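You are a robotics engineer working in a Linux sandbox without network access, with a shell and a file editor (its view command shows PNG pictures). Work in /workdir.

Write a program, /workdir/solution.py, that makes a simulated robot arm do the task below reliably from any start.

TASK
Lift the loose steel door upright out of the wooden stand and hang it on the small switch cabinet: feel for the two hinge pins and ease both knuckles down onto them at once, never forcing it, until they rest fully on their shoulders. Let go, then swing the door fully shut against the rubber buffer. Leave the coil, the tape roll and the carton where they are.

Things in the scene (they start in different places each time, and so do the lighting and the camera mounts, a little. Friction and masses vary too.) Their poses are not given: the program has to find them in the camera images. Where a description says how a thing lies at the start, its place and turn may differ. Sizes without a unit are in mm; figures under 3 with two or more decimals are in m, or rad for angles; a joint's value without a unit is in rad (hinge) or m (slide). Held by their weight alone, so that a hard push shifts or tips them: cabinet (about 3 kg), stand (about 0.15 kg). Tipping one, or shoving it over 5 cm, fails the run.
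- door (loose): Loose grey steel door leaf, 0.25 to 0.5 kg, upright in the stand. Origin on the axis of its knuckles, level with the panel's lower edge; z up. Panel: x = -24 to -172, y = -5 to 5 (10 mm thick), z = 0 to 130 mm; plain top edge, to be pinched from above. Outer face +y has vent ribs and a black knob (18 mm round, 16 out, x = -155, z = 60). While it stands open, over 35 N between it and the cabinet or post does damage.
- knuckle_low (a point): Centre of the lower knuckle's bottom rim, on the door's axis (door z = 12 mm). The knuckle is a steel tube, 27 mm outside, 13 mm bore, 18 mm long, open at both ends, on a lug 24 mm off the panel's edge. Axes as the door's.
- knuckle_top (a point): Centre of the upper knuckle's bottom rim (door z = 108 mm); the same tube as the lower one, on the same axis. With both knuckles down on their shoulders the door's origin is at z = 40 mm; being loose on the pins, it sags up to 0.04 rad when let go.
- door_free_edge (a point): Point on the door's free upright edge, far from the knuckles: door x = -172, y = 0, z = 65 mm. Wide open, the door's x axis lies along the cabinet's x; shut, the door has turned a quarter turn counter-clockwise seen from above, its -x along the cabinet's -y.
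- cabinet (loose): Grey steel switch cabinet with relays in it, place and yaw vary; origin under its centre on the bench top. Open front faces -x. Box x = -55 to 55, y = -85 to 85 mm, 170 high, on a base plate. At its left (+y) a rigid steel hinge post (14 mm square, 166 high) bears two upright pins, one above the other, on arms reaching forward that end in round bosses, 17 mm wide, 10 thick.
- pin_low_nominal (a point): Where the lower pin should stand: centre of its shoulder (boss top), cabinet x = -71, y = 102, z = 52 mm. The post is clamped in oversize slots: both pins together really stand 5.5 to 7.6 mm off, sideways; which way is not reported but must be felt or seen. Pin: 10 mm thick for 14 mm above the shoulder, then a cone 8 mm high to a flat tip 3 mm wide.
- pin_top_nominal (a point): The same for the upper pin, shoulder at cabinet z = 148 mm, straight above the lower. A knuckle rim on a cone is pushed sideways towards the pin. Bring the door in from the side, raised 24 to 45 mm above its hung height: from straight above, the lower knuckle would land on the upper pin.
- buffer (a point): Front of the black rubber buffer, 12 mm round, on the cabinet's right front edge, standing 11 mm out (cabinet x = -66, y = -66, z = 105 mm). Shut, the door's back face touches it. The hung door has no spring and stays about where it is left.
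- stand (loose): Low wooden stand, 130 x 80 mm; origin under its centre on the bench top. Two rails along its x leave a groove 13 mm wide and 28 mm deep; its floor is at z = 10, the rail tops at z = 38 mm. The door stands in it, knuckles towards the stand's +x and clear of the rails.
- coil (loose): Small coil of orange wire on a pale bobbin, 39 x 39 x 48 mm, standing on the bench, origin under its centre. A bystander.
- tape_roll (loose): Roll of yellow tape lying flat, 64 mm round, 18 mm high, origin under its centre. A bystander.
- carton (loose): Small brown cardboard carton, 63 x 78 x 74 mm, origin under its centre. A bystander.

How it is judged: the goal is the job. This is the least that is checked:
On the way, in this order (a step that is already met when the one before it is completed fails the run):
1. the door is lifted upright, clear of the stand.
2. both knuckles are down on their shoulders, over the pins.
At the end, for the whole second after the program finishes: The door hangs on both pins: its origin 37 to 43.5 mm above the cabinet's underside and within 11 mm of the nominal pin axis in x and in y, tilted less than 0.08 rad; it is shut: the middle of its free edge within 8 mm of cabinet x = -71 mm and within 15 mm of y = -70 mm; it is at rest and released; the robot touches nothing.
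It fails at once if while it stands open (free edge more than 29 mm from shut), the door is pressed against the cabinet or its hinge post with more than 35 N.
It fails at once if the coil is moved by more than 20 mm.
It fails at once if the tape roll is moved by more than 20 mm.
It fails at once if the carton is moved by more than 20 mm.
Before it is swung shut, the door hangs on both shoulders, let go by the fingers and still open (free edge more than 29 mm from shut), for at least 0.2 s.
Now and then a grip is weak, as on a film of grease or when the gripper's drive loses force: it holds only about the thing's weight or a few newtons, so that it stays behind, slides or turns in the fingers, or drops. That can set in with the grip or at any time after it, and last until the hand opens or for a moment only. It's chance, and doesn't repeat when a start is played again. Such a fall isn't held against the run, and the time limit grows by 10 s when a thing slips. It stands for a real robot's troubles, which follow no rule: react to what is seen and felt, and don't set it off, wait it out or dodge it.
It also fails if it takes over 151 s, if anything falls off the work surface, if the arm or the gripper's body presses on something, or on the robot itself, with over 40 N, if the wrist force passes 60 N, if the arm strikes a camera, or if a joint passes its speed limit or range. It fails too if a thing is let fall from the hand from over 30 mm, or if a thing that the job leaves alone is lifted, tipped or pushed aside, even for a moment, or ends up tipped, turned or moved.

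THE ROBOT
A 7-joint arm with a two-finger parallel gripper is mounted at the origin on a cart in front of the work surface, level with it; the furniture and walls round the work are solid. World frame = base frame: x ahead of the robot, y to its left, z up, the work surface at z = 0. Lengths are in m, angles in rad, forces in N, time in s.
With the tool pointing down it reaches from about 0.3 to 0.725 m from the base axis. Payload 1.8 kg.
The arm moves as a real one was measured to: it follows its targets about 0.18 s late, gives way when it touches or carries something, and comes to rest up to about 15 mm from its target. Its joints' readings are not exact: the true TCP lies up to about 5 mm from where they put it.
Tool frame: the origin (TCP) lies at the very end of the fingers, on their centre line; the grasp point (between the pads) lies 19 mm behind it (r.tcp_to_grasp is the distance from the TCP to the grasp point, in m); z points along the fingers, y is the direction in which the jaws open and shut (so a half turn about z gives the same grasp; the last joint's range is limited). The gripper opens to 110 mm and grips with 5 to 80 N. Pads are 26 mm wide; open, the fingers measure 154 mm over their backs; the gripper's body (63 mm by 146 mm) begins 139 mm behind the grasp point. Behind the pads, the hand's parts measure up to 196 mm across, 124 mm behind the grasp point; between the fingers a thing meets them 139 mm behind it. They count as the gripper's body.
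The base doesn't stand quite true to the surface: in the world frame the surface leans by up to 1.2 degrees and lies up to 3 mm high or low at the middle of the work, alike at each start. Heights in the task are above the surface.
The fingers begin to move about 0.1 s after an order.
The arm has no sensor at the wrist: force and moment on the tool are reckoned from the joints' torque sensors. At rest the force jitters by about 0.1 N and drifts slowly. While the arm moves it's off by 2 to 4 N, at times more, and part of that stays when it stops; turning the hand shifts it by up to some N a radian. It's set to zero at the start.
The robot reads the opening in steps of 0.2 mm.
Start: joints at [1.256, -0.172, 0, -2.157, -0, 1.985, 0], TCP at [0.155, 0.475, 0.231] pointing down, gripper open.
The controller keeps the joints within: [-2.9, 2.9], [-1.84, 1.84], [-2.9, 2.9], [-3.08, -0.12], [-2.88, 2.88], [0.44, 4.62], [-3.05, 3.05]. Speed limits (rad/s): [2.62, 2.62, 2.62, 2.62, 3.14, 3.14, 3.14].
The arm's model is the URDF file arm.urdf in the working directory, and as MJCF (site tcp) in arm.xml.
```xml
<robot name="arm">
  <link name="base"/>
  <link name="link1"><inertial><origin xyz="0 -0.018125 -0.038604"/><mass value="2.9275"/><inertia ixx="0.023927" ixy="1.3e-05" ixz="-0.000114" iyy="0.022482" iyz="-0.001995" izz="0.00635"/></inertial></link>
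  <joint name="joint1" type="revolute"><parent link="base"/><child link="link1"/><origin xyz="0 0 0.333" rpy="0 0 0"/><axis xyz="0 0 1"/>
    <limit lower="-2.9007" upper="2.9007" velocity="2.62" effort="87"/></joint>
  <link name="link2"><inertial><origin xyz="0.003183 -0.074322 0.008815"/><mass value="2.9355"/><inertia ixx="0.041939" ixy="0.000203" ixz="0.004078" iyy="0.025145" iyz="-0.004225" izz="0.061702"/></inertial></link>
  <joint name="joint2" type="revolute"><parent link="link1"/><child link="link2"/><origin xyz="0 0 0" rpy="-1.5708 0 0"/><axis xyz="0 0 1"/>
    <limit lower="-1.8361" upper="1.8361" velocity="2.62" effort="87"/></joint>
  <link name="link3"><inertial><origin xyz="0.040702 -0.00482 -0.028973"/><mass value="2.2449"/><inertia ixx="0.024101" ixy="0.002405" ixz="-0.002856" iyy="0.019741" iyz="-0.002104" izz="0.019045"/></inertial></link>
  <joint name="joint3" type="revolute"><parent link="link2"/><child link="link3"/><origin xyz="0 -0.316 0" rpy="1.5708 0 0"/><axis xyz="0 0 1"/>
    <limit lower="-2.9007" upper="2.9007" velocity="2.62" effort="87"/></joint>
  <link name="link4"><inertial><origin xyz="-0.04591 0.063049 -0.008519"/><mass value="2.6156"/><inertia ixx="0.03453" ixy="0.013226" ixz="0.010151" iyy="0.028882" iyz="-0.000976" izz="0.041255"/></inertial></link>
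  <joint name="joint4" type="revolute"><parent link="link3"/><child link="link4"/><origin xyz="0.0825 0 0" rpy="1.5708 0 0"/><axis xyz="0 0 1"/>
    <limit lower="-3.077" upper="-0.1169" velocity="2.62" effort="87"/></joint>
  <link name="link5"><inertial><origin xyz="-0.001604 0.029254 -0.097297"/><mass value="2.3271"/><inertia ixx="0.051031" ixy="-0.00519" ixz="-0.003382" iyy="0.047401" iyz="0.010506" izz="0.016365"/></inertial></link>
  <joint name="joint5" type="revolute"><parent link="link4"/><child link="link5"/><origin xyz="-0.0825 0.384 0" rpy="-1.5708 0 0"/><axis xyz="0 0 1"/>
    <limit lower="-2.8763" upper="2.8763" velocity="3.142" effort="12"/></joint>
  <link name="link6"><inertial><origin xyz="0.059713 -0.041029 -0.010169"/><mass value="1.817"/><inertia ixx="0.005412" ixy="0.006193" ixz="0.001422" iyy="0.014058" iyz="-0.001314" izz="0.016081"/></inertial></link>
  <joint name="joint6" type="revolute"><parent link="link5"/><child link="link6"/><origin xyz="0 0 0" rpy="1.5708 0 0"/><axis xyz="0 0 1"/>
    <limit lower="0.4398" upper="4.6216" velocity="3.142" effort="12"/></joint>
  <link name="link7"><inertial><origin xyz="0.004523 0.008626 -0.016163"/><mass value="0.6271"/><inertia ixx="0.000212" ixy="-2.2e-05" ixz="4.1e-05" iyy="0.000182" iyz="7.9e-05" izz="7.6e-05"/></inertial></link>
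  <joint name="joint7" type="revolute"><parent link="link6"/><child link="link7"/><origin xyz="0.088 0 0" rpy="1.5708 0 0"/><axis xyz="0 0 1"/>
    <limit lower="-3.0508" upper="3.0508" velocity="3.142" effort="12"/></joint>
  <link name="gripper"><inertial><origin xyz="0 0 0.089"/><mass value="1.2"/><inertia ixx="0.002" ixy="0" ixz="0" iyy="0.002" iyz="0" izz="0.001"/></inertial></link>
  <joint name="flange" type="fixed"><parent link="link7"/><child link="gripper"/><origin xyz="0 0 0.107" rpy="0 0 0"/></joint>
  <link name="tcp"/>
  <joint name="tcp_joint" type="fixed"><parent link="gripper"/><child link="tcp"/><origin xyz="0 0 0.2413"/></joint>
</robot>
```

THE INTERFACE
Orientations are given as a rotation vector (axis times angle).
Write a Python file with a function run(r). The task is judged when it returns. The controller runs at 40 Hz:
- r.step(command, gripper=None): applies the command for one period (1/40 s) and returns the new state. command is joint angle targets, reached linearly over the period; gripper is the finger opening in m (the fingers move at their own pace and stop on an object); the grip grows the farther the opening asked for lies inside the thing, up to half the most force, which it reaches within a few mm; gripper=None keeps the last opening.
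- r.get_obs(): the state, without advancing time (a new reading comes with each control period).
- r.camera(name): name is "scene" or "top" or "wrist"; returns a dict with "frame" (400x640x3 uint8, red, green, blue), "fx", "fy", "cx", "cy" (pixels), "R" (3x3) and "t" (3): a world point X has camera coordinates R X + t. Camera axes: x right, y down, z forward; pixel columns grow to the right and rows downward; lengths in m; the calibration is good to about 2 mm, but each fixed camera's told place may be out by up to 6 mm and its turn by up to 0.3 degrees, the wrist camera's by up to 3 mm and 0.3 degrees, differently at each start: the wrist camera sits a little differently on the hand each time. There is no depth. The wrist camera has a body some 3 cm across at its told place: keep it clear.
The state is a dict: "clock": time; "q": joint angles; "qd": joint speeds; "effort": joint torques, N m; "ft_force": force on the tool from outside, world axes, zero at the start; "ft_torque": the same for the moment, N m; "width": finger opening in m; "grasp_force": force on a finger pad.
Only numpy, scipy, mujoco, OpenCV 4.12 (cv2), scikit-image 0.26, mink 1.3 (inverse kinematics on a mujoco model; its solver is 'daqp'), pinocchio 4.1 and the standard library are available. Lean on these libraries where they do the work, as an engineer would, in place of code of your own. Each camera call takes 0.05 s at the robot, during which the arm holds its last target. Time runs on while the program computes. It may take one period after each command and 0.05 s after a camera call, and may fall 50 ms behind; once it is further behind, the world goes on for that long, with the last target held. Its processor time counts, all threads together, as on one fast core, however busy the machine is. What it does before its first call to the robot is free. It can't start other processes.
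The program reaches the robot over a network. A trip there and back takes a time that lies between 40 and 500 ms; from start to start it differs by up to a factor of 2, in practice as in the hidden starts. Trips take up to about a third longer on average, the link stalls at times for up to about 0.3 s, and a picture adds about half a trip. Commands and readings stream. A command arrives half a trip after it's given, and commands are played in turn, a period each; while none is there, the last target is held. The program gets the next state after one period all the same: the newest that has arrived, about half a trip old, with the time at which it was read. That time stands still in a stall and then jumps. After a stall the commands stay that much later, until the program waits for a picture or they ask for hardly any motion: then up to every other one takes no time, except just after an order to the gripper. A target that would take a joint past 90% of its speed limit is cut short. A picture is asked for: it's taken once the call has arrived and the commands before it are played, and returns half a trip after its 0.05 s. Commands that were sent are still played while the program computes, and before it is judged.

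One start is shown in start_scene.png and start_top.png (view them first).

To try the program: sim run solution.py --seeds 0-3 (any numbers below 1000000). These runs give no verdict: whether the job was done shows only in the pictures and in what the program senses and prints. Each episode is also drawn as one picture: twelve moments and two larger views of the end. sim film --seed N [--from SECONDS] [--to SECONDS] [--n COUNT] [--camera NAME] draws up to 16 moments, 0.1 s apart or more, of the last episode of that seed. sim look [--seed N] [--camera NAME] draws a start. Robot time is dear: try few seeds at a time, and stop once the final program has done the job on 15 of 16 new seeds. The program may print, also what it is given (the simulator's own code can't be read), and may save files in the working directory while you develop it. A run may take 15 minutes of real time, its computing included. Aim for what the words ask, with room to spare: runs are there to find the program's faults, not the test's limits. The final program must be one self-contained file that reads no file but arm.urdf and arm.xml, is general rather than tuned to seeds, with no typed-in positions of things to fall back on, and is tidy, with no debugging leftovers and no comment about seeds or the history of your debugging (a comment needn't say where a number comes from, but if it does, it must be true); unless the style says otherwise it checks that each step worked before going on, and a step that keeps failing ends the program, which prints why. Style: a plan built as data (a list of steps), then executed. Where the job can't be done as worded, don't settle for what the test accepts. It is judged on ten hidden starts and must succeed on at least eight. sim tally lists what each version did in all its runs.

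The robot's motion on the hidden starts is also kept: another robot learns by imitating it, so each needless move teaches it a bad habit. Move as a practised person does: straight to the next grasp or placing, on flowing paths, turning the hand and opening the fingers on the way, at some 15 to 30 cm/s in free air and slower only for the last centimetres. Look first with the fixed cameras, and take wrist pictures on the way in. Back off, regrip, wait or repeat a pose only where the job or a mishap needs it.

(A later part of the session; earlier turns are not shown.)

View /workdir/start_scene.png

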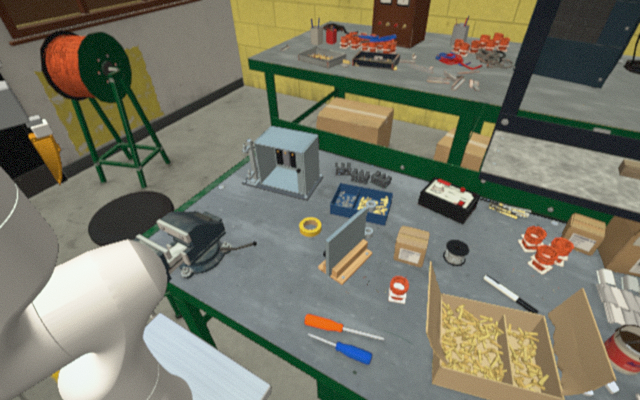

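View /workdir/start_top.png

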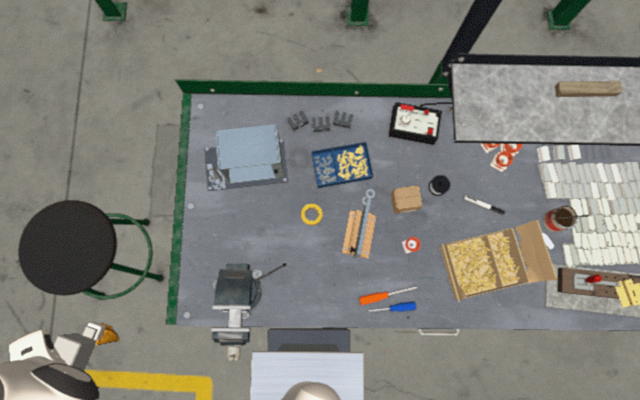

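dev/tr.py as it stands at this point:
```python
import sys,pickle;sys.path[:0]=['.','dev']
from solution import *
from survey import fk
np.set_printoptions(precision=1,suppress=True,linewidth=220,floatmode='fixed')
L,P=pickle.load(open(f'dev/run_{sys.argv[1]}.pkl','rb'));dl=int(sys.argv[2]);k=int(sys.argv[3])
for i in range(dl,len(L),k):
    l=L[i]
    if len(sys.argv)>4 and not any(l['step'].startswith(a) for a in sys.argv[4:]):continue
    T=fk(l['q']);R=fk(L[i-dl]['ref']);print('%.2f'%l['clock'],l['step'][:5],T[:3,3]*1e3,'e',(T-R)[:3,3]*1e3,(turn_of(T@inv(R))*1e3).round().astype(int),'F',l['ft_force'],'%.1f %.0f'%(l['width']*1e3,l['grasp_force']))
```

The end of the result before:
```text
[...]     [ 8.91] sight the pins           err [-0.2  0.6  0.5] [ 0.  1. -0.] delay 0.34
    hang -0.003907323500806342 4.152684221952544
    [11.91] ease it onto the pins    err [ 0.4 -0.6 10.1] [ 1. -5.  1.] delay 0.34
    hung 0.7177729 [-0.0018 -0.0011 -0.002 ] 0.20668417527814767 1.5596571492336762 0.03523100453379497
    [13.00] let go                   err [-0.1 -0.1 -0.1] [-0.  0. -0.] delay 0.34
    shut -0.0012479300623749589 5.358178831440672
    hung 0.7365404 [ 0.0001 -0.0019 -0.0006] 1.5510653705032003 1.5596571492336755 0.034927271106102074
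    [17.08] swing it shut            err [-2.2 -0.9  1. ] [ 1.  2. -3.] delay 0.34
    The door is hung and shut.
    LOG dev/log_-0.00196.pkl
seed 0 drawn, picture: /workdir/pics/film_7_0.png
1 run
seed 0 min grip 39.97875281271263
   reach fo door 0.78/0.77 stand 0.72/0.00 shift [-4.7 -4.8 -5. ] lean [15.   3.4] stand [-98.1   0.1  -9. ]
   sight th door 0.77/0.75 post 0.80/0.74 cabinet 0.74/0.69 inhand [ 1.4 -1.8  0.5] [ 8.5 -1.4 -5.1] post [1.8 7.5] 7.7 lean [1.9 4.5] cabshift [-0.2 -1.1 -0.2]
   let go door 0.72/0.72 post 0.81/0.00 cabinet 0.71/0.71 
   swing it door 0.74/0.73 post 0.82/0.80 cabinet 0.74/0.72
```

View /workdir/pics/film_7_0.png

View /workdir/dev/Z.png

```bash
cd /workdir; python3 dev/tr.py 0 13 5
```

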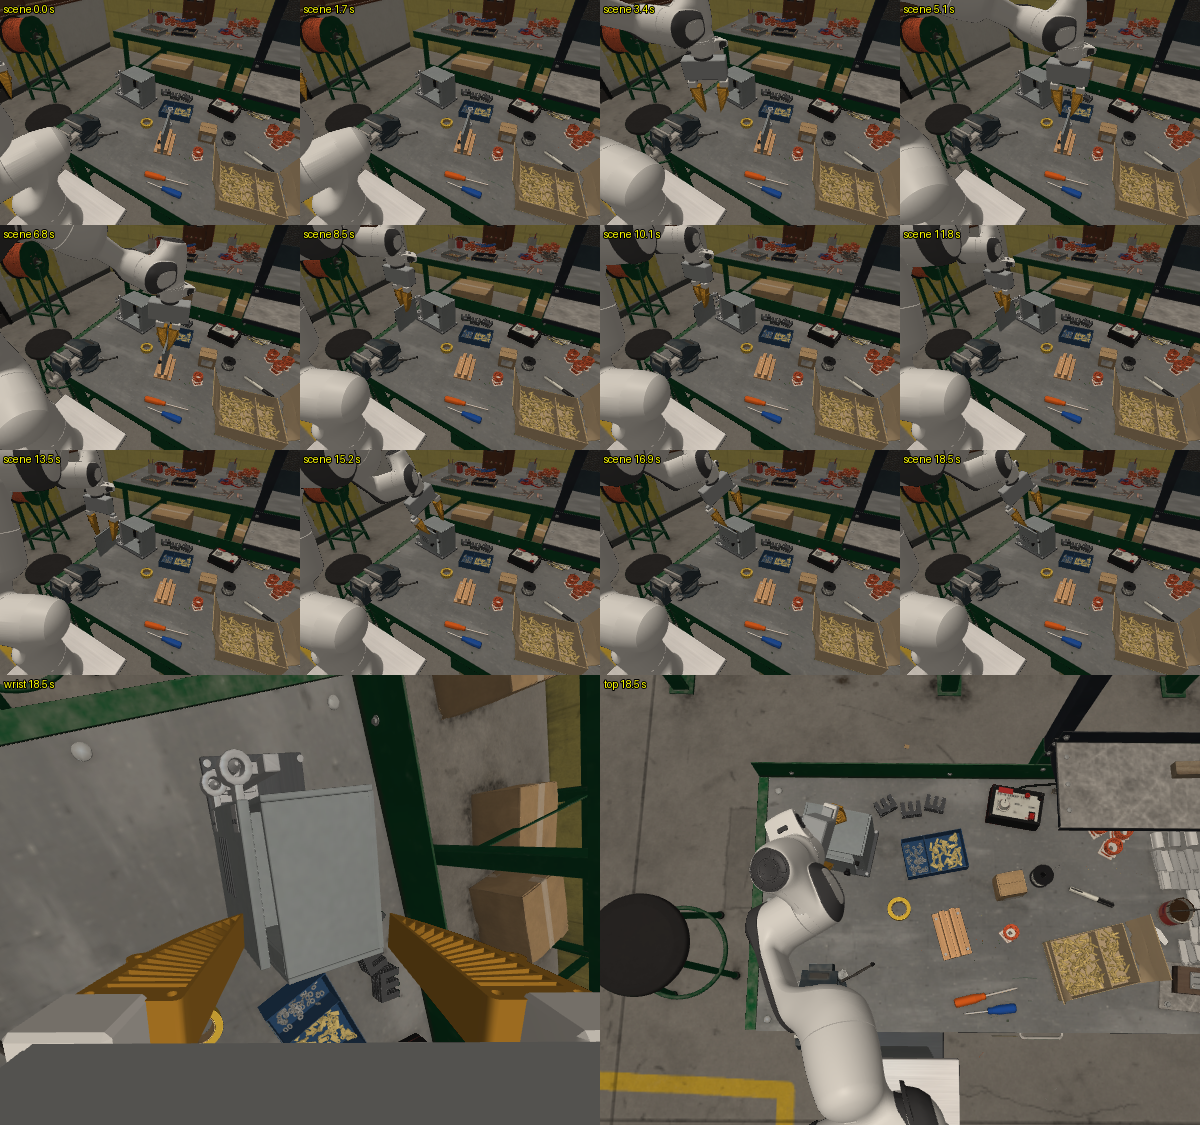

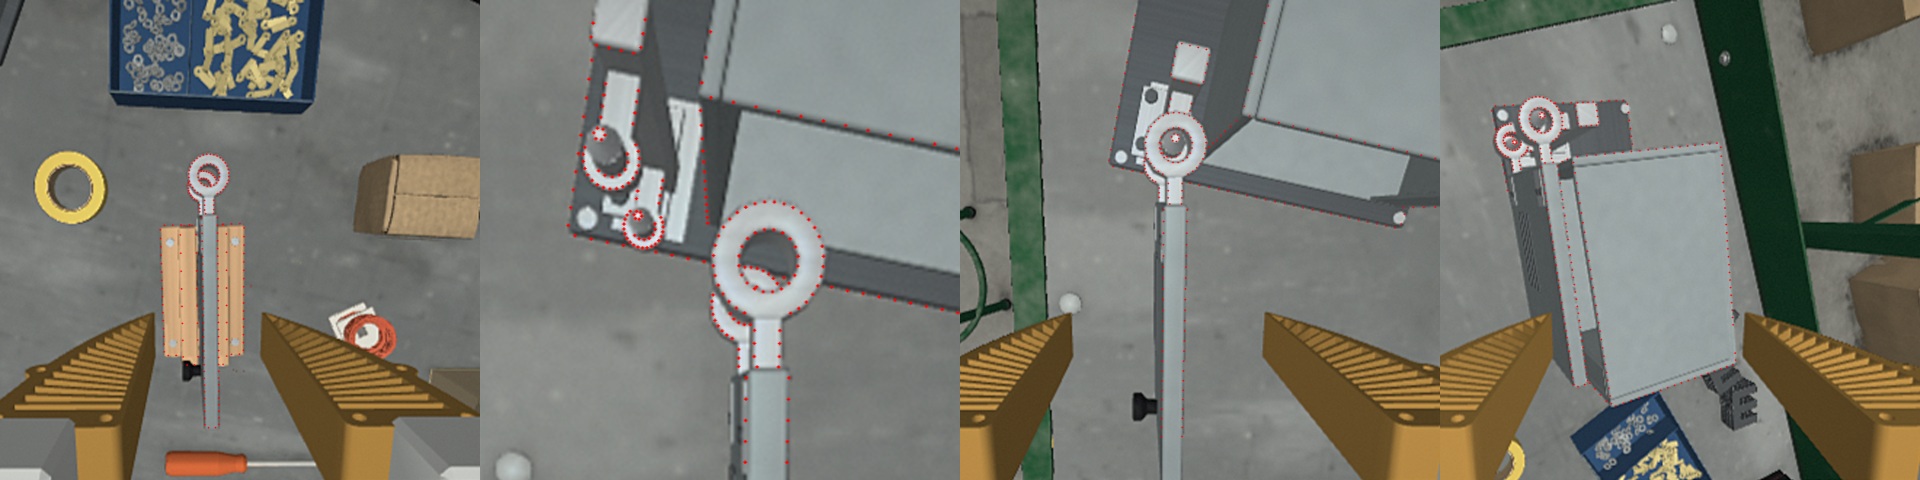

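```text
1.45 reach [155.0 475.9 232.0] e [-0.0  0.0 -0.0] [0 0 0] F [ 0.1 -0.1 -0.0] 110.5 0
1.57 reach [155.2 475.8 232.0] e [-0.3  0.9  0.1] [0 0 1] F [-0.4  0.3  0.1] 90.6 0
1.70 reach [158.1 471.6 231.4] e [-0.8  3.1  0.0] [-1  0  3] F [-1.4  2.1 -0.4] 62.6 0
1.82 reach [166.5 457.3 229.8] e [-1.3  5.2 -0.1] [-2  1  4] F [-0.2  2.2 -0.4] 60.1 0
1.95 reach [180.8 431.8 227.8] e [-1.3  6.3  0.2] [-2  1  5] F [-0.2  3.1 -1.2] 60.0 0
2.08 reach [198.6 399.5 225.6] e [-0.7  5.9  0.8] [-1  0  5] F [-1.4  0.8 -1.1] 60.0 0
2.20 reach [216.5 366.0 223.0] e [-0.4  5.3  1.2] [0 0 5] F [-0.7  1.9 -0.5] 60.0 0
2.33 reach [234.0 333.2 220.1] e [-0.7  5.4  1.1] [0 0 5] F [-0.1  0.4 -0.8] 60.0 0
2.45 reach [251.5 300.6 216.8] e [-0.9  5.8  0.7] [ 1 -1  5] F [ 0.0  1.2 -0.4] 60.0 0
2.58 reach [268.9 267.8 213.6] e [-1.1  5.9  0.3] [0 0 6] F [0.9 0.2 0.0] 60.0 0
2.70 reach [286.4 234.8 210.5] e [-1.4  5.8  0.2] [0 0 6] F [-0.0  0.2 -1.6] 60.0 0
2.83 reach [303.5 201.5 207.6] e [-2.0  5.5  0.1] [-1  2  6] F [ 0.3 -0.3  0.5] 60.0 0
2.95 reach [321.2 168.7 204.9] e [-2.1  5.6  0.3] [-1  1  7] F [1.8 0.9 0.3] 60.0 0
3.08 reach [338.5 135.7 202.6] e [-2.5  5.5  0.8] [ 0 -2  7] F [ 2.5  0.3 -0.8] 60.0 0
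3.20 reach [355.5 102.7 199.1] e [-3.2  5.5  0.2] [ 1 -2  7] F [ 0.5 -0.3 -0.8] 60.0 0
3.33 reach [373.4  70.2 196.2] e [-2.9  5.9  0.2] [ 0 -2  8] F [ 0.8 -0.1 -0.7] 60.0 0
3.45 reach [391.8  37.7 193.6] e [-2.3  6.3  0.5] [ 0 -1  8] F [0.3 0.0 0.4] 60.0 0
3.58 reach [409.9   5.0 190.8] e [-1.9  6.6  0.6] [ 0 -1  9] F [ 0.8  0.0 -1.1] 60.0 0
3.70 reach [427.7 -27.8 188.0] e [-1.8  6.8  0.7] [ 0 -1  9] F [ 1.6 -0.3 -1.1] 60.0 0
3.83 reach [445.4 -60.4 185.3] e [-1.8  6.9  0.9] [ 0 -2  9] F [ 2.1 -1.2 -0.6] 60.0 0
3.95 reach [462.6 -92.2 182.8] e [-1.3  6.2  1.1] [ 0 -2  8] F [ 1.1 -1.5 -0.4] 60.0 0
4.08 reach [ 476.8 -118.6  180.4] e [-0.2  4.1  0.8] [ 0 -2  5] F [ 2.3 -1.6 -0.7] 60.0 0
4.69 pinch [ 488.0 -140.5  177.7] e [ 3.7 -4.2 -0.7] [ 0 -1 -9] F [ 2.4 -1.4 -1.7] 60.0 0
4.82 pinch [ 488.0 -140.5  177.7] e [ 1.3  0.2 -0.3] [ 0 -1 -1] F [ 2.4 -1.4 -1.7] 60.0 0
4.94 pinch [ 488.0 -140.5  177.7] e [ 1.1  0.6 -0.3] [ 0 -1 -1] F [ 2.4 -1.4 -1.7] 60.0 0
5.07 pinch [ 487.9 -140.6  177.4] e [1.1 0.8 1.0] [ 0 -1 -2] F [ 2.5 -1.5 -0.9] 48.5 0
5.19 pinch [ 486.8 -141.6  170.5] e [0.7 1.4 5.2] [ 2 -1 -4] F [ 1.6 -2.9  2.7] 36.9 0
5.32 pinch [ 485.0 -144.6  150.5] e [0.1 1.2 5.8] [ 2 -1 -3] F [ 3.0 -1.6 -1.0] 36.1 0
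5.44 pinch [ 483.5 -146.8  126.4] e [-0.7  0.6  4.1] [ 2  1 -1] F [ 2.4 -3.7  0.4] 36.0 0
5.57 pinch [ 483.3 -147.0  104.9] e [-0.8  0.5  1.7] [2 1 0] F [ 2.3 -2.2 -1.5] 36.0 0
5.69 pinch [ 483.4 -147.0   93.8] e [-0.7  0.5 -1.3] [2 1 0] F [ 2.0 -2.7 -1.9] 36.0 0
5.82 pinch [ 483.7 -147.1   93.2] e [-0.4  0.5 -1.3] [2 0 0] F [ 2.4 -2.3 -0.7] 36.0 0
5.94 pinch [ 483.7 -147.1   93.2] e [-0.3  0.5 -1.3] [2 0 0] F [ 2.5 -2.4 -0.5] 16.1 0
6.07 carry [ 483.8 -147.2   93.1] e [-0.3  0.3 -1.4] [1 0 1] F [ 2.2 -1.1  0.3] 8.1 40
6.19 carry [ 483.8 -147.2   93.1] e [-0.3  0.3 -1.3] [1 0 1] F [ 2.2 -1.0  0.0] 8.1 40
6.32 carry [ 483.8 -147.2   93.1] e [-0.3  0.3 -1.3] [1 0 1] F [ 2.3 -1.0  0.0] 8.1 40
6.44 carry [ 483.8 -147.2   93.2] e [-0.3  0.3 -1.8] [1 0 1] F [ 2.6 -1.2 -3.5] 8.1 40
6.57 carry [ 483.7 -147.2   95.6] e [-0.4  0.3 -4.2] [ 0 -1  1] F [ 2.1 -1.9 -6.3] 8.1 40
6.69 carry [ 483.4 -147.2  107.4] e [-0.6  0.2 -5.4] [0 0 1] F [ 2.6 -0.7 -6.8] 8.1 40
6.82 carry [ 483.7 -147.5  128.4] e [-0.2 -0.1 -4.4] [ 0 -1  0] F [ 1.1 -1.7 -6.1] 8.1 40
6.94 carry [ 484.0 -147.5  152.6] e [ 0.0 -0.7 -2.3] [-1 -2  0] F [ 1.8 -2.2 -3.9] 8.1 40
7.07 carry [ 484.4 -143.7  173.2] e [-0.5 -3.2 -0.0] [ 0 -3  5] F [ 1.1 -3.8 -4.0] 8.1 40
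7.19 carry [ 486.9 -127.8  184.9] e [-1.0 -6.3  2.0] [-1 -3  7] F [ 2.2 -3.9 -3.2] 8.1 40
7.32 carry [492.3 -97.2 187.2] e [-0.6 -7.3  3.0] [-1 -1  8] F [ 2.9 -5.2 -3.4] 8.1 40
7.44 carry [497.3 -59.1 185.1] e [-1.6 -5.6  2.9] [0 1 8] F [ 2.7 -3.8 -5.0] 8.1 40
7.57 carry [502.8 -21.5 182.2] e [-2.1 -5.0  2.4] [ 0 -1  7] F [ 2.5 -2.2 -3.7] 8.1 40
7.69 carry [508.6  14.7 178.8] e [-2.3 -5.7  1.4] [ 0 -1  6] F [ 2.6 -2.7 -4.2] 8.1 40
7.82 carry [515.2  50.8 176.1] e [-1.7 -6.6  1.0] [0 0 5] F [ 2.7 -4.6 -3.8] 8.1 40
7.94 carry [521.9  87.3 173.8] e [-1.1 -7.0  1.0] [0 0 5] F [ 2.1 -4.0 -4.7] 8.1 40
8.07 carry [528.3 124.1 171.6] e [-0.7 -7.2  1.1] [ 0 -1  5] F [ 2.5 -3.4 -3.8] 8.1 40
8.19 carry [534.9 161.1 169.4] e [-0.1 -7.0  1.3] [ 1 -3  5] F [ 2.7 -4.1 -3.9] 8.1 40
8.32 carry [540.5 196.8 167.3] e [-0.0 -5.7  1.3] [ 1 -2  4] F [ 2.1 -2.7 -3.1] 8.1 40
8.93 ease  [546.2 239.0 164.2] e [ 1.7 12.5 -0.3] [ 0  0 -8] F [ 2.7 -3.4 -4.2] 8.1 40
9.06 ease  [546.2 239.0 164.2] e [0.0 2.3 0.4] [ 0  1 -1] F [ 2.5 -3.4 -4.2] 8.1 40
9.18 ease  [546.2 239.0 164.2] e [-0.2  0.6  0.5] [0 1 0] F [ 2.6 -3.5 -4.0] 8.1 40
9.31 ease  [546.2 239.0 164.2] e [-0.3  0.5  0.5] [0 1 0] F [ 2.6 -3.6 -4.0] 8.1 40
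9.43 ease  [546.7 239.2 164.1] e [-1.0 -0.6  0.6] [0 0 0] F [ 1.7 -4.0 -4.1] 8.1 40
9.56 ease  [549.6 241.8 163.9] e [-1.9 -2.5  0.8] [0 0 0] F [ 1.5 -4.6 -4.3] 8.1 40
9.68 ease  [555.5 248.2 163.4] e [-2.0 -3.1  1.0] [ 0 -1  0] F [ 1.5 -5.3 -3.8] 8.1 40
9.81 ease  [562.3 256.1 162.6] e [-1.8 -2.7  1.0] [ 1 -1  0] F [ 2.4 -4.9 -3.3] 8.1 40
9.93 ease  [568.9 263.8 161.7] e [-1.7 -2.5  0.9] [ 1 -1  1] F [ 1.6 -4.7 -2.2] 8.1 40
10.06 ease  [575.3 271.3 160.9] e [-1.5 -2.3  1.0] [ 1 -1  1] F [ 1.7 -3.3 -3.2] 8.1 40
10.18 ease  [580.6 277.3 159.5] e [-0.7 -1.4  1.3] [ 1 -1  1] F [ 3.1 -2.7 -3.1] 8.1 40
10.31 ease  [582.6 279.7 157.0] e [-0.4 -0.9  1.4] [0 0 1] F [ 3.2 -3.5 -3.0] 8.1 40
10.43 ease  [582.4 279.6 154.1] e [-0.7 -1.1  1.8] [-2  2  1] F [ 2.8 -3.2 -3.1] 8.1 40
10.56 ease  [582.9 279.8 151.0] e [-0.2 -0.9  2.0] [-1  1  1] F [ 2.5 -2.5 -2.8] 8.1 40
10.68 ease  [582.6 279.7 147.3] e [-0.5 -1.0  1.6] [-1  0  1] F [ 3.3 -3.0 -2.7] 8.1 40
10.81 ease  [582.2 279.5 143.7] e [-0.9 -1.2  1.3] [-1  0  1] F [ 2.6 -2.7 -2.1] 8.1 40
10.93 ease  [582.0 279.4 140.3] e [-1.0 -1.2  1.3] [-1  0  1] F [ 2.3 -2.3 -2.8] 8.1 40
11.06 ease  [582.5 279.6 137.3] e [-0.6 -1.0  1.6] [ 0 -1  1] F [ 2.8 -2.7 -2.9] 8.1 40
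11.18 ease  [582.4 279.6 134.1] e [-0.6 -1.0  1.7] [ 0 -1  1] F [ 2.2 -3.0 -3.8] 8.1 40
11.31 ease  [582.4 279.6 130.8] e [-0.6 -1.0  1.7] [ 0 -1  1] F [ 1.5 -2.9 -4.0] 8.1 40
11.43 ease  [582.4 279.6 127.4] e [-0.6 -1.0  1.7] [ 0 -1  1] F [ 1.8 -2.7 -4.2] 8.1 40
11.56 ease  [582.4 279.6 124.1] e [-0.6 -0.9  1.7] [ 0 -1  1] F [ 1.6 -2.5 -2.9] 8.1 40
11.68 ease  [583.1 279.8 122.9] e [ 0.1 -0.7  3.8] [ 1 -4  1] F [ 1.3 -2.7 -0.9] 8.1 40
11.81 ease  [583.5 280.0 122.5] e [ 0.5 -0.6  6.6] [ 1 -5  1] F [ 0.4 -2.7  0.9] 8.1 40
11.93 let g [583.4 279.9 122.3] e [ 0.4 -0.6  8.9] [ 1 -5  1] F [ 0.3 -2.6  1.5] 8.1 40
12.06 let g [583.4 279.9 122.3] e [ 0.4 -0.6 10.0] [ 1 -5  1] F [ 0.2 -2.6  1.5] 8.1 40
12.18 let g [583.4 279.9 122.3] e [ 0.4 -0.6 10.1] [ 1 -5  1] F [ 0.2 -2.5  1.5] 8.1 40
12.31 let g [583.3 279.9 122.3] e [-0.1 -0.0 -0.1] [0 0 0] F [ 0.0 -2.4  1.6] 8.7 22
12.43 let g [583.4 279.9 122.3] e [-0.1 -0.1 -0.1] [0 0 0] F [ 2.0 -2.4 -0.7] 47.0 0
13.05 swing [583.4 279.9 122.3] e [-0.1 -0.1 -0.1] [0 0 0] F [ 3.0 -2.6 -0.4] 108.0 0
13.18 swing [583.4 279.9 122.3] e [-0.1 -0.1 -0.1] [0 0 0] F [ 2.9 -2.4 -0.6] 108.0 0
13.30 swing [583.4 279.9 122.3] e [-0.1 -0.1 -0.1] [0 0 0] F [ 2.9 -2.7 -0.6] 108.0 0
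13.43 swing [583.4 279.9 122.3] e [ 0.1  0.2 -0.4] [3 0 0] F [ 2.6 -2.6 -0.5] 108.0 0
13.55 swing [581.9 277.1 123.9] e [ 0.9  0.6 -2.6] [17  0  4] F [ 3.4 -2.8 -2.2] 108.0 0
13.68 swing [576.0 268.2 133.8] e [ 1.2  0.6 -3.6] [28  0  6] F [ 3.3 -4.2 -1.9] 108.0 0
13.80 swing [566.8 256.8 150.1] e [ 0.4  1.9 -2.0] [27 -1  2] F [ 3.6 -1.9  0.0] 108.0 0
13.93 swing [560.5 244.5 163.1] e [-1.5  4.2 -0.4] [ 12  -2 -16] F [ 1.4 -0.3 -0.6] 108.0 0
14.05 swing [563.8 229.1 167.9] e [-2.0  5.6 -0.2] [ -2  -2 -39] F [ 2.3  1.0 -0.9] 108.0 0
14.18 swing [574.7 210.9 168.1] e [-1.4  4.6 -0.5] [ -2  -1 -38] F [ 1.6 -1.2 -0.1] 108.0 0
14.30 swing [588.6 192.4 168.7] e [-1.0  1.6 -0.0] [  2   0 -34] F [ 0.7 -1.5 -0.8] 108.0 0
14.43 swing [603.7 177.2 169.4] e [-1.6 -0.6  0.7] [  2   0 -33] F [ 0.6 -1.8 -0.6] 108.0 0
14.55 swing [620.2 166.5 169.4] e [-2.8 -0.9  0.6] [  2   0 -32] F [-0.9 -0.7 -1.2] 108.0 0
14.68 swing [638.5 159.1 169.1] e [-3.5 -0.9  0.3] [  0  -1 -30] F [ 0.2  1.6 -1.8] 108.0 0
14.80 swing [657.5 154.1 169.3] e [-4.1 -1.7  0.4] [ -3  -2 -27] F [-0.2 -0.5 -0.7] 108.0 0
14.93 swing [674.2 152.6 169.2] e [-4.7 -1.8  0.4] [ -1   0 -19] F [-0.2 -0.9 -1.3] 108.0 0
15.05 swing [685.5 152.8 168.3] e [-4.0 -2.0 -0.5] [ 0  2 -8] F [-1.4 -0.9 -0.0] 108.0 0
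15.18 swing [692.0 154.2 168.1] e [-3.2 -1.5 -0.7] [ 0  3 -5] F [-2.6 -0.5 -0.2] 108.0 0
15.30 swing [696.9 155.3 168.0] e [-3.3 -1.2 -0.8] [ 0  4 -8] F [-1.7 -0.8 -0.3] 108.0 0
15.43 swing [700.6 156.2 167.4] e [-4.4 -1.2 -1.4] [  0   7 -10] F [-6.1  0.3  1.1] 108.0 2
15.55 swing [700.9 158.0 166.8] e [-8.8 -0.1 -1.9] [ -1  16 -10] F [-6.8 -0.5 -0.1] 108.0 2
15.68 swing [701.0 159.4 166.4] e [-11.6   0.7  -2.3] [-1 22 -6] F [-5.4  0.2  0.4] 108.0 2
15.80 swing [700.9 159.9 166.3] e [-12.6   1.1  -2.4] [-1 24 -4] F [-4.9  0.7  0.0] 108.0 2
15.93 swing [700.9 159.9 166.3] e [-12.7   1.0  -2.5] [-1 24 -4] F [-5.3  0.9  0.3] 108.0 2
16.05 swing [700.9 159.9 166.3] e [-11.4   1.3  -2.6] [ 0 24  3] F [-5.1  0.1  0.4] 108.0 2
16.18 swing [699.7 158.1 167.2] e [-6.7  0.5 -2.7] [ 2 19 13] F [-0.3  0.4 -1.9] 108.0 0
16.30 swing [695.1 155.7 169.5] e [-1.9 -0.4 -2.0] [ 1  8 14] F [-0.4  0.3 -0.9] 108.0 0
16.43 swing [687.2 154.2 172.1] e [-1.0 -0.6 -3.0] [2 5 8] F [-0.5  0.8 -2.9] 108.0 0
16.55 swing [681.0 153.7 181.6] e [-2.7 -0.4 -6.4] [ 2  4 -2] F [ 0.1  1.6 -3.6] 108.0 0
```

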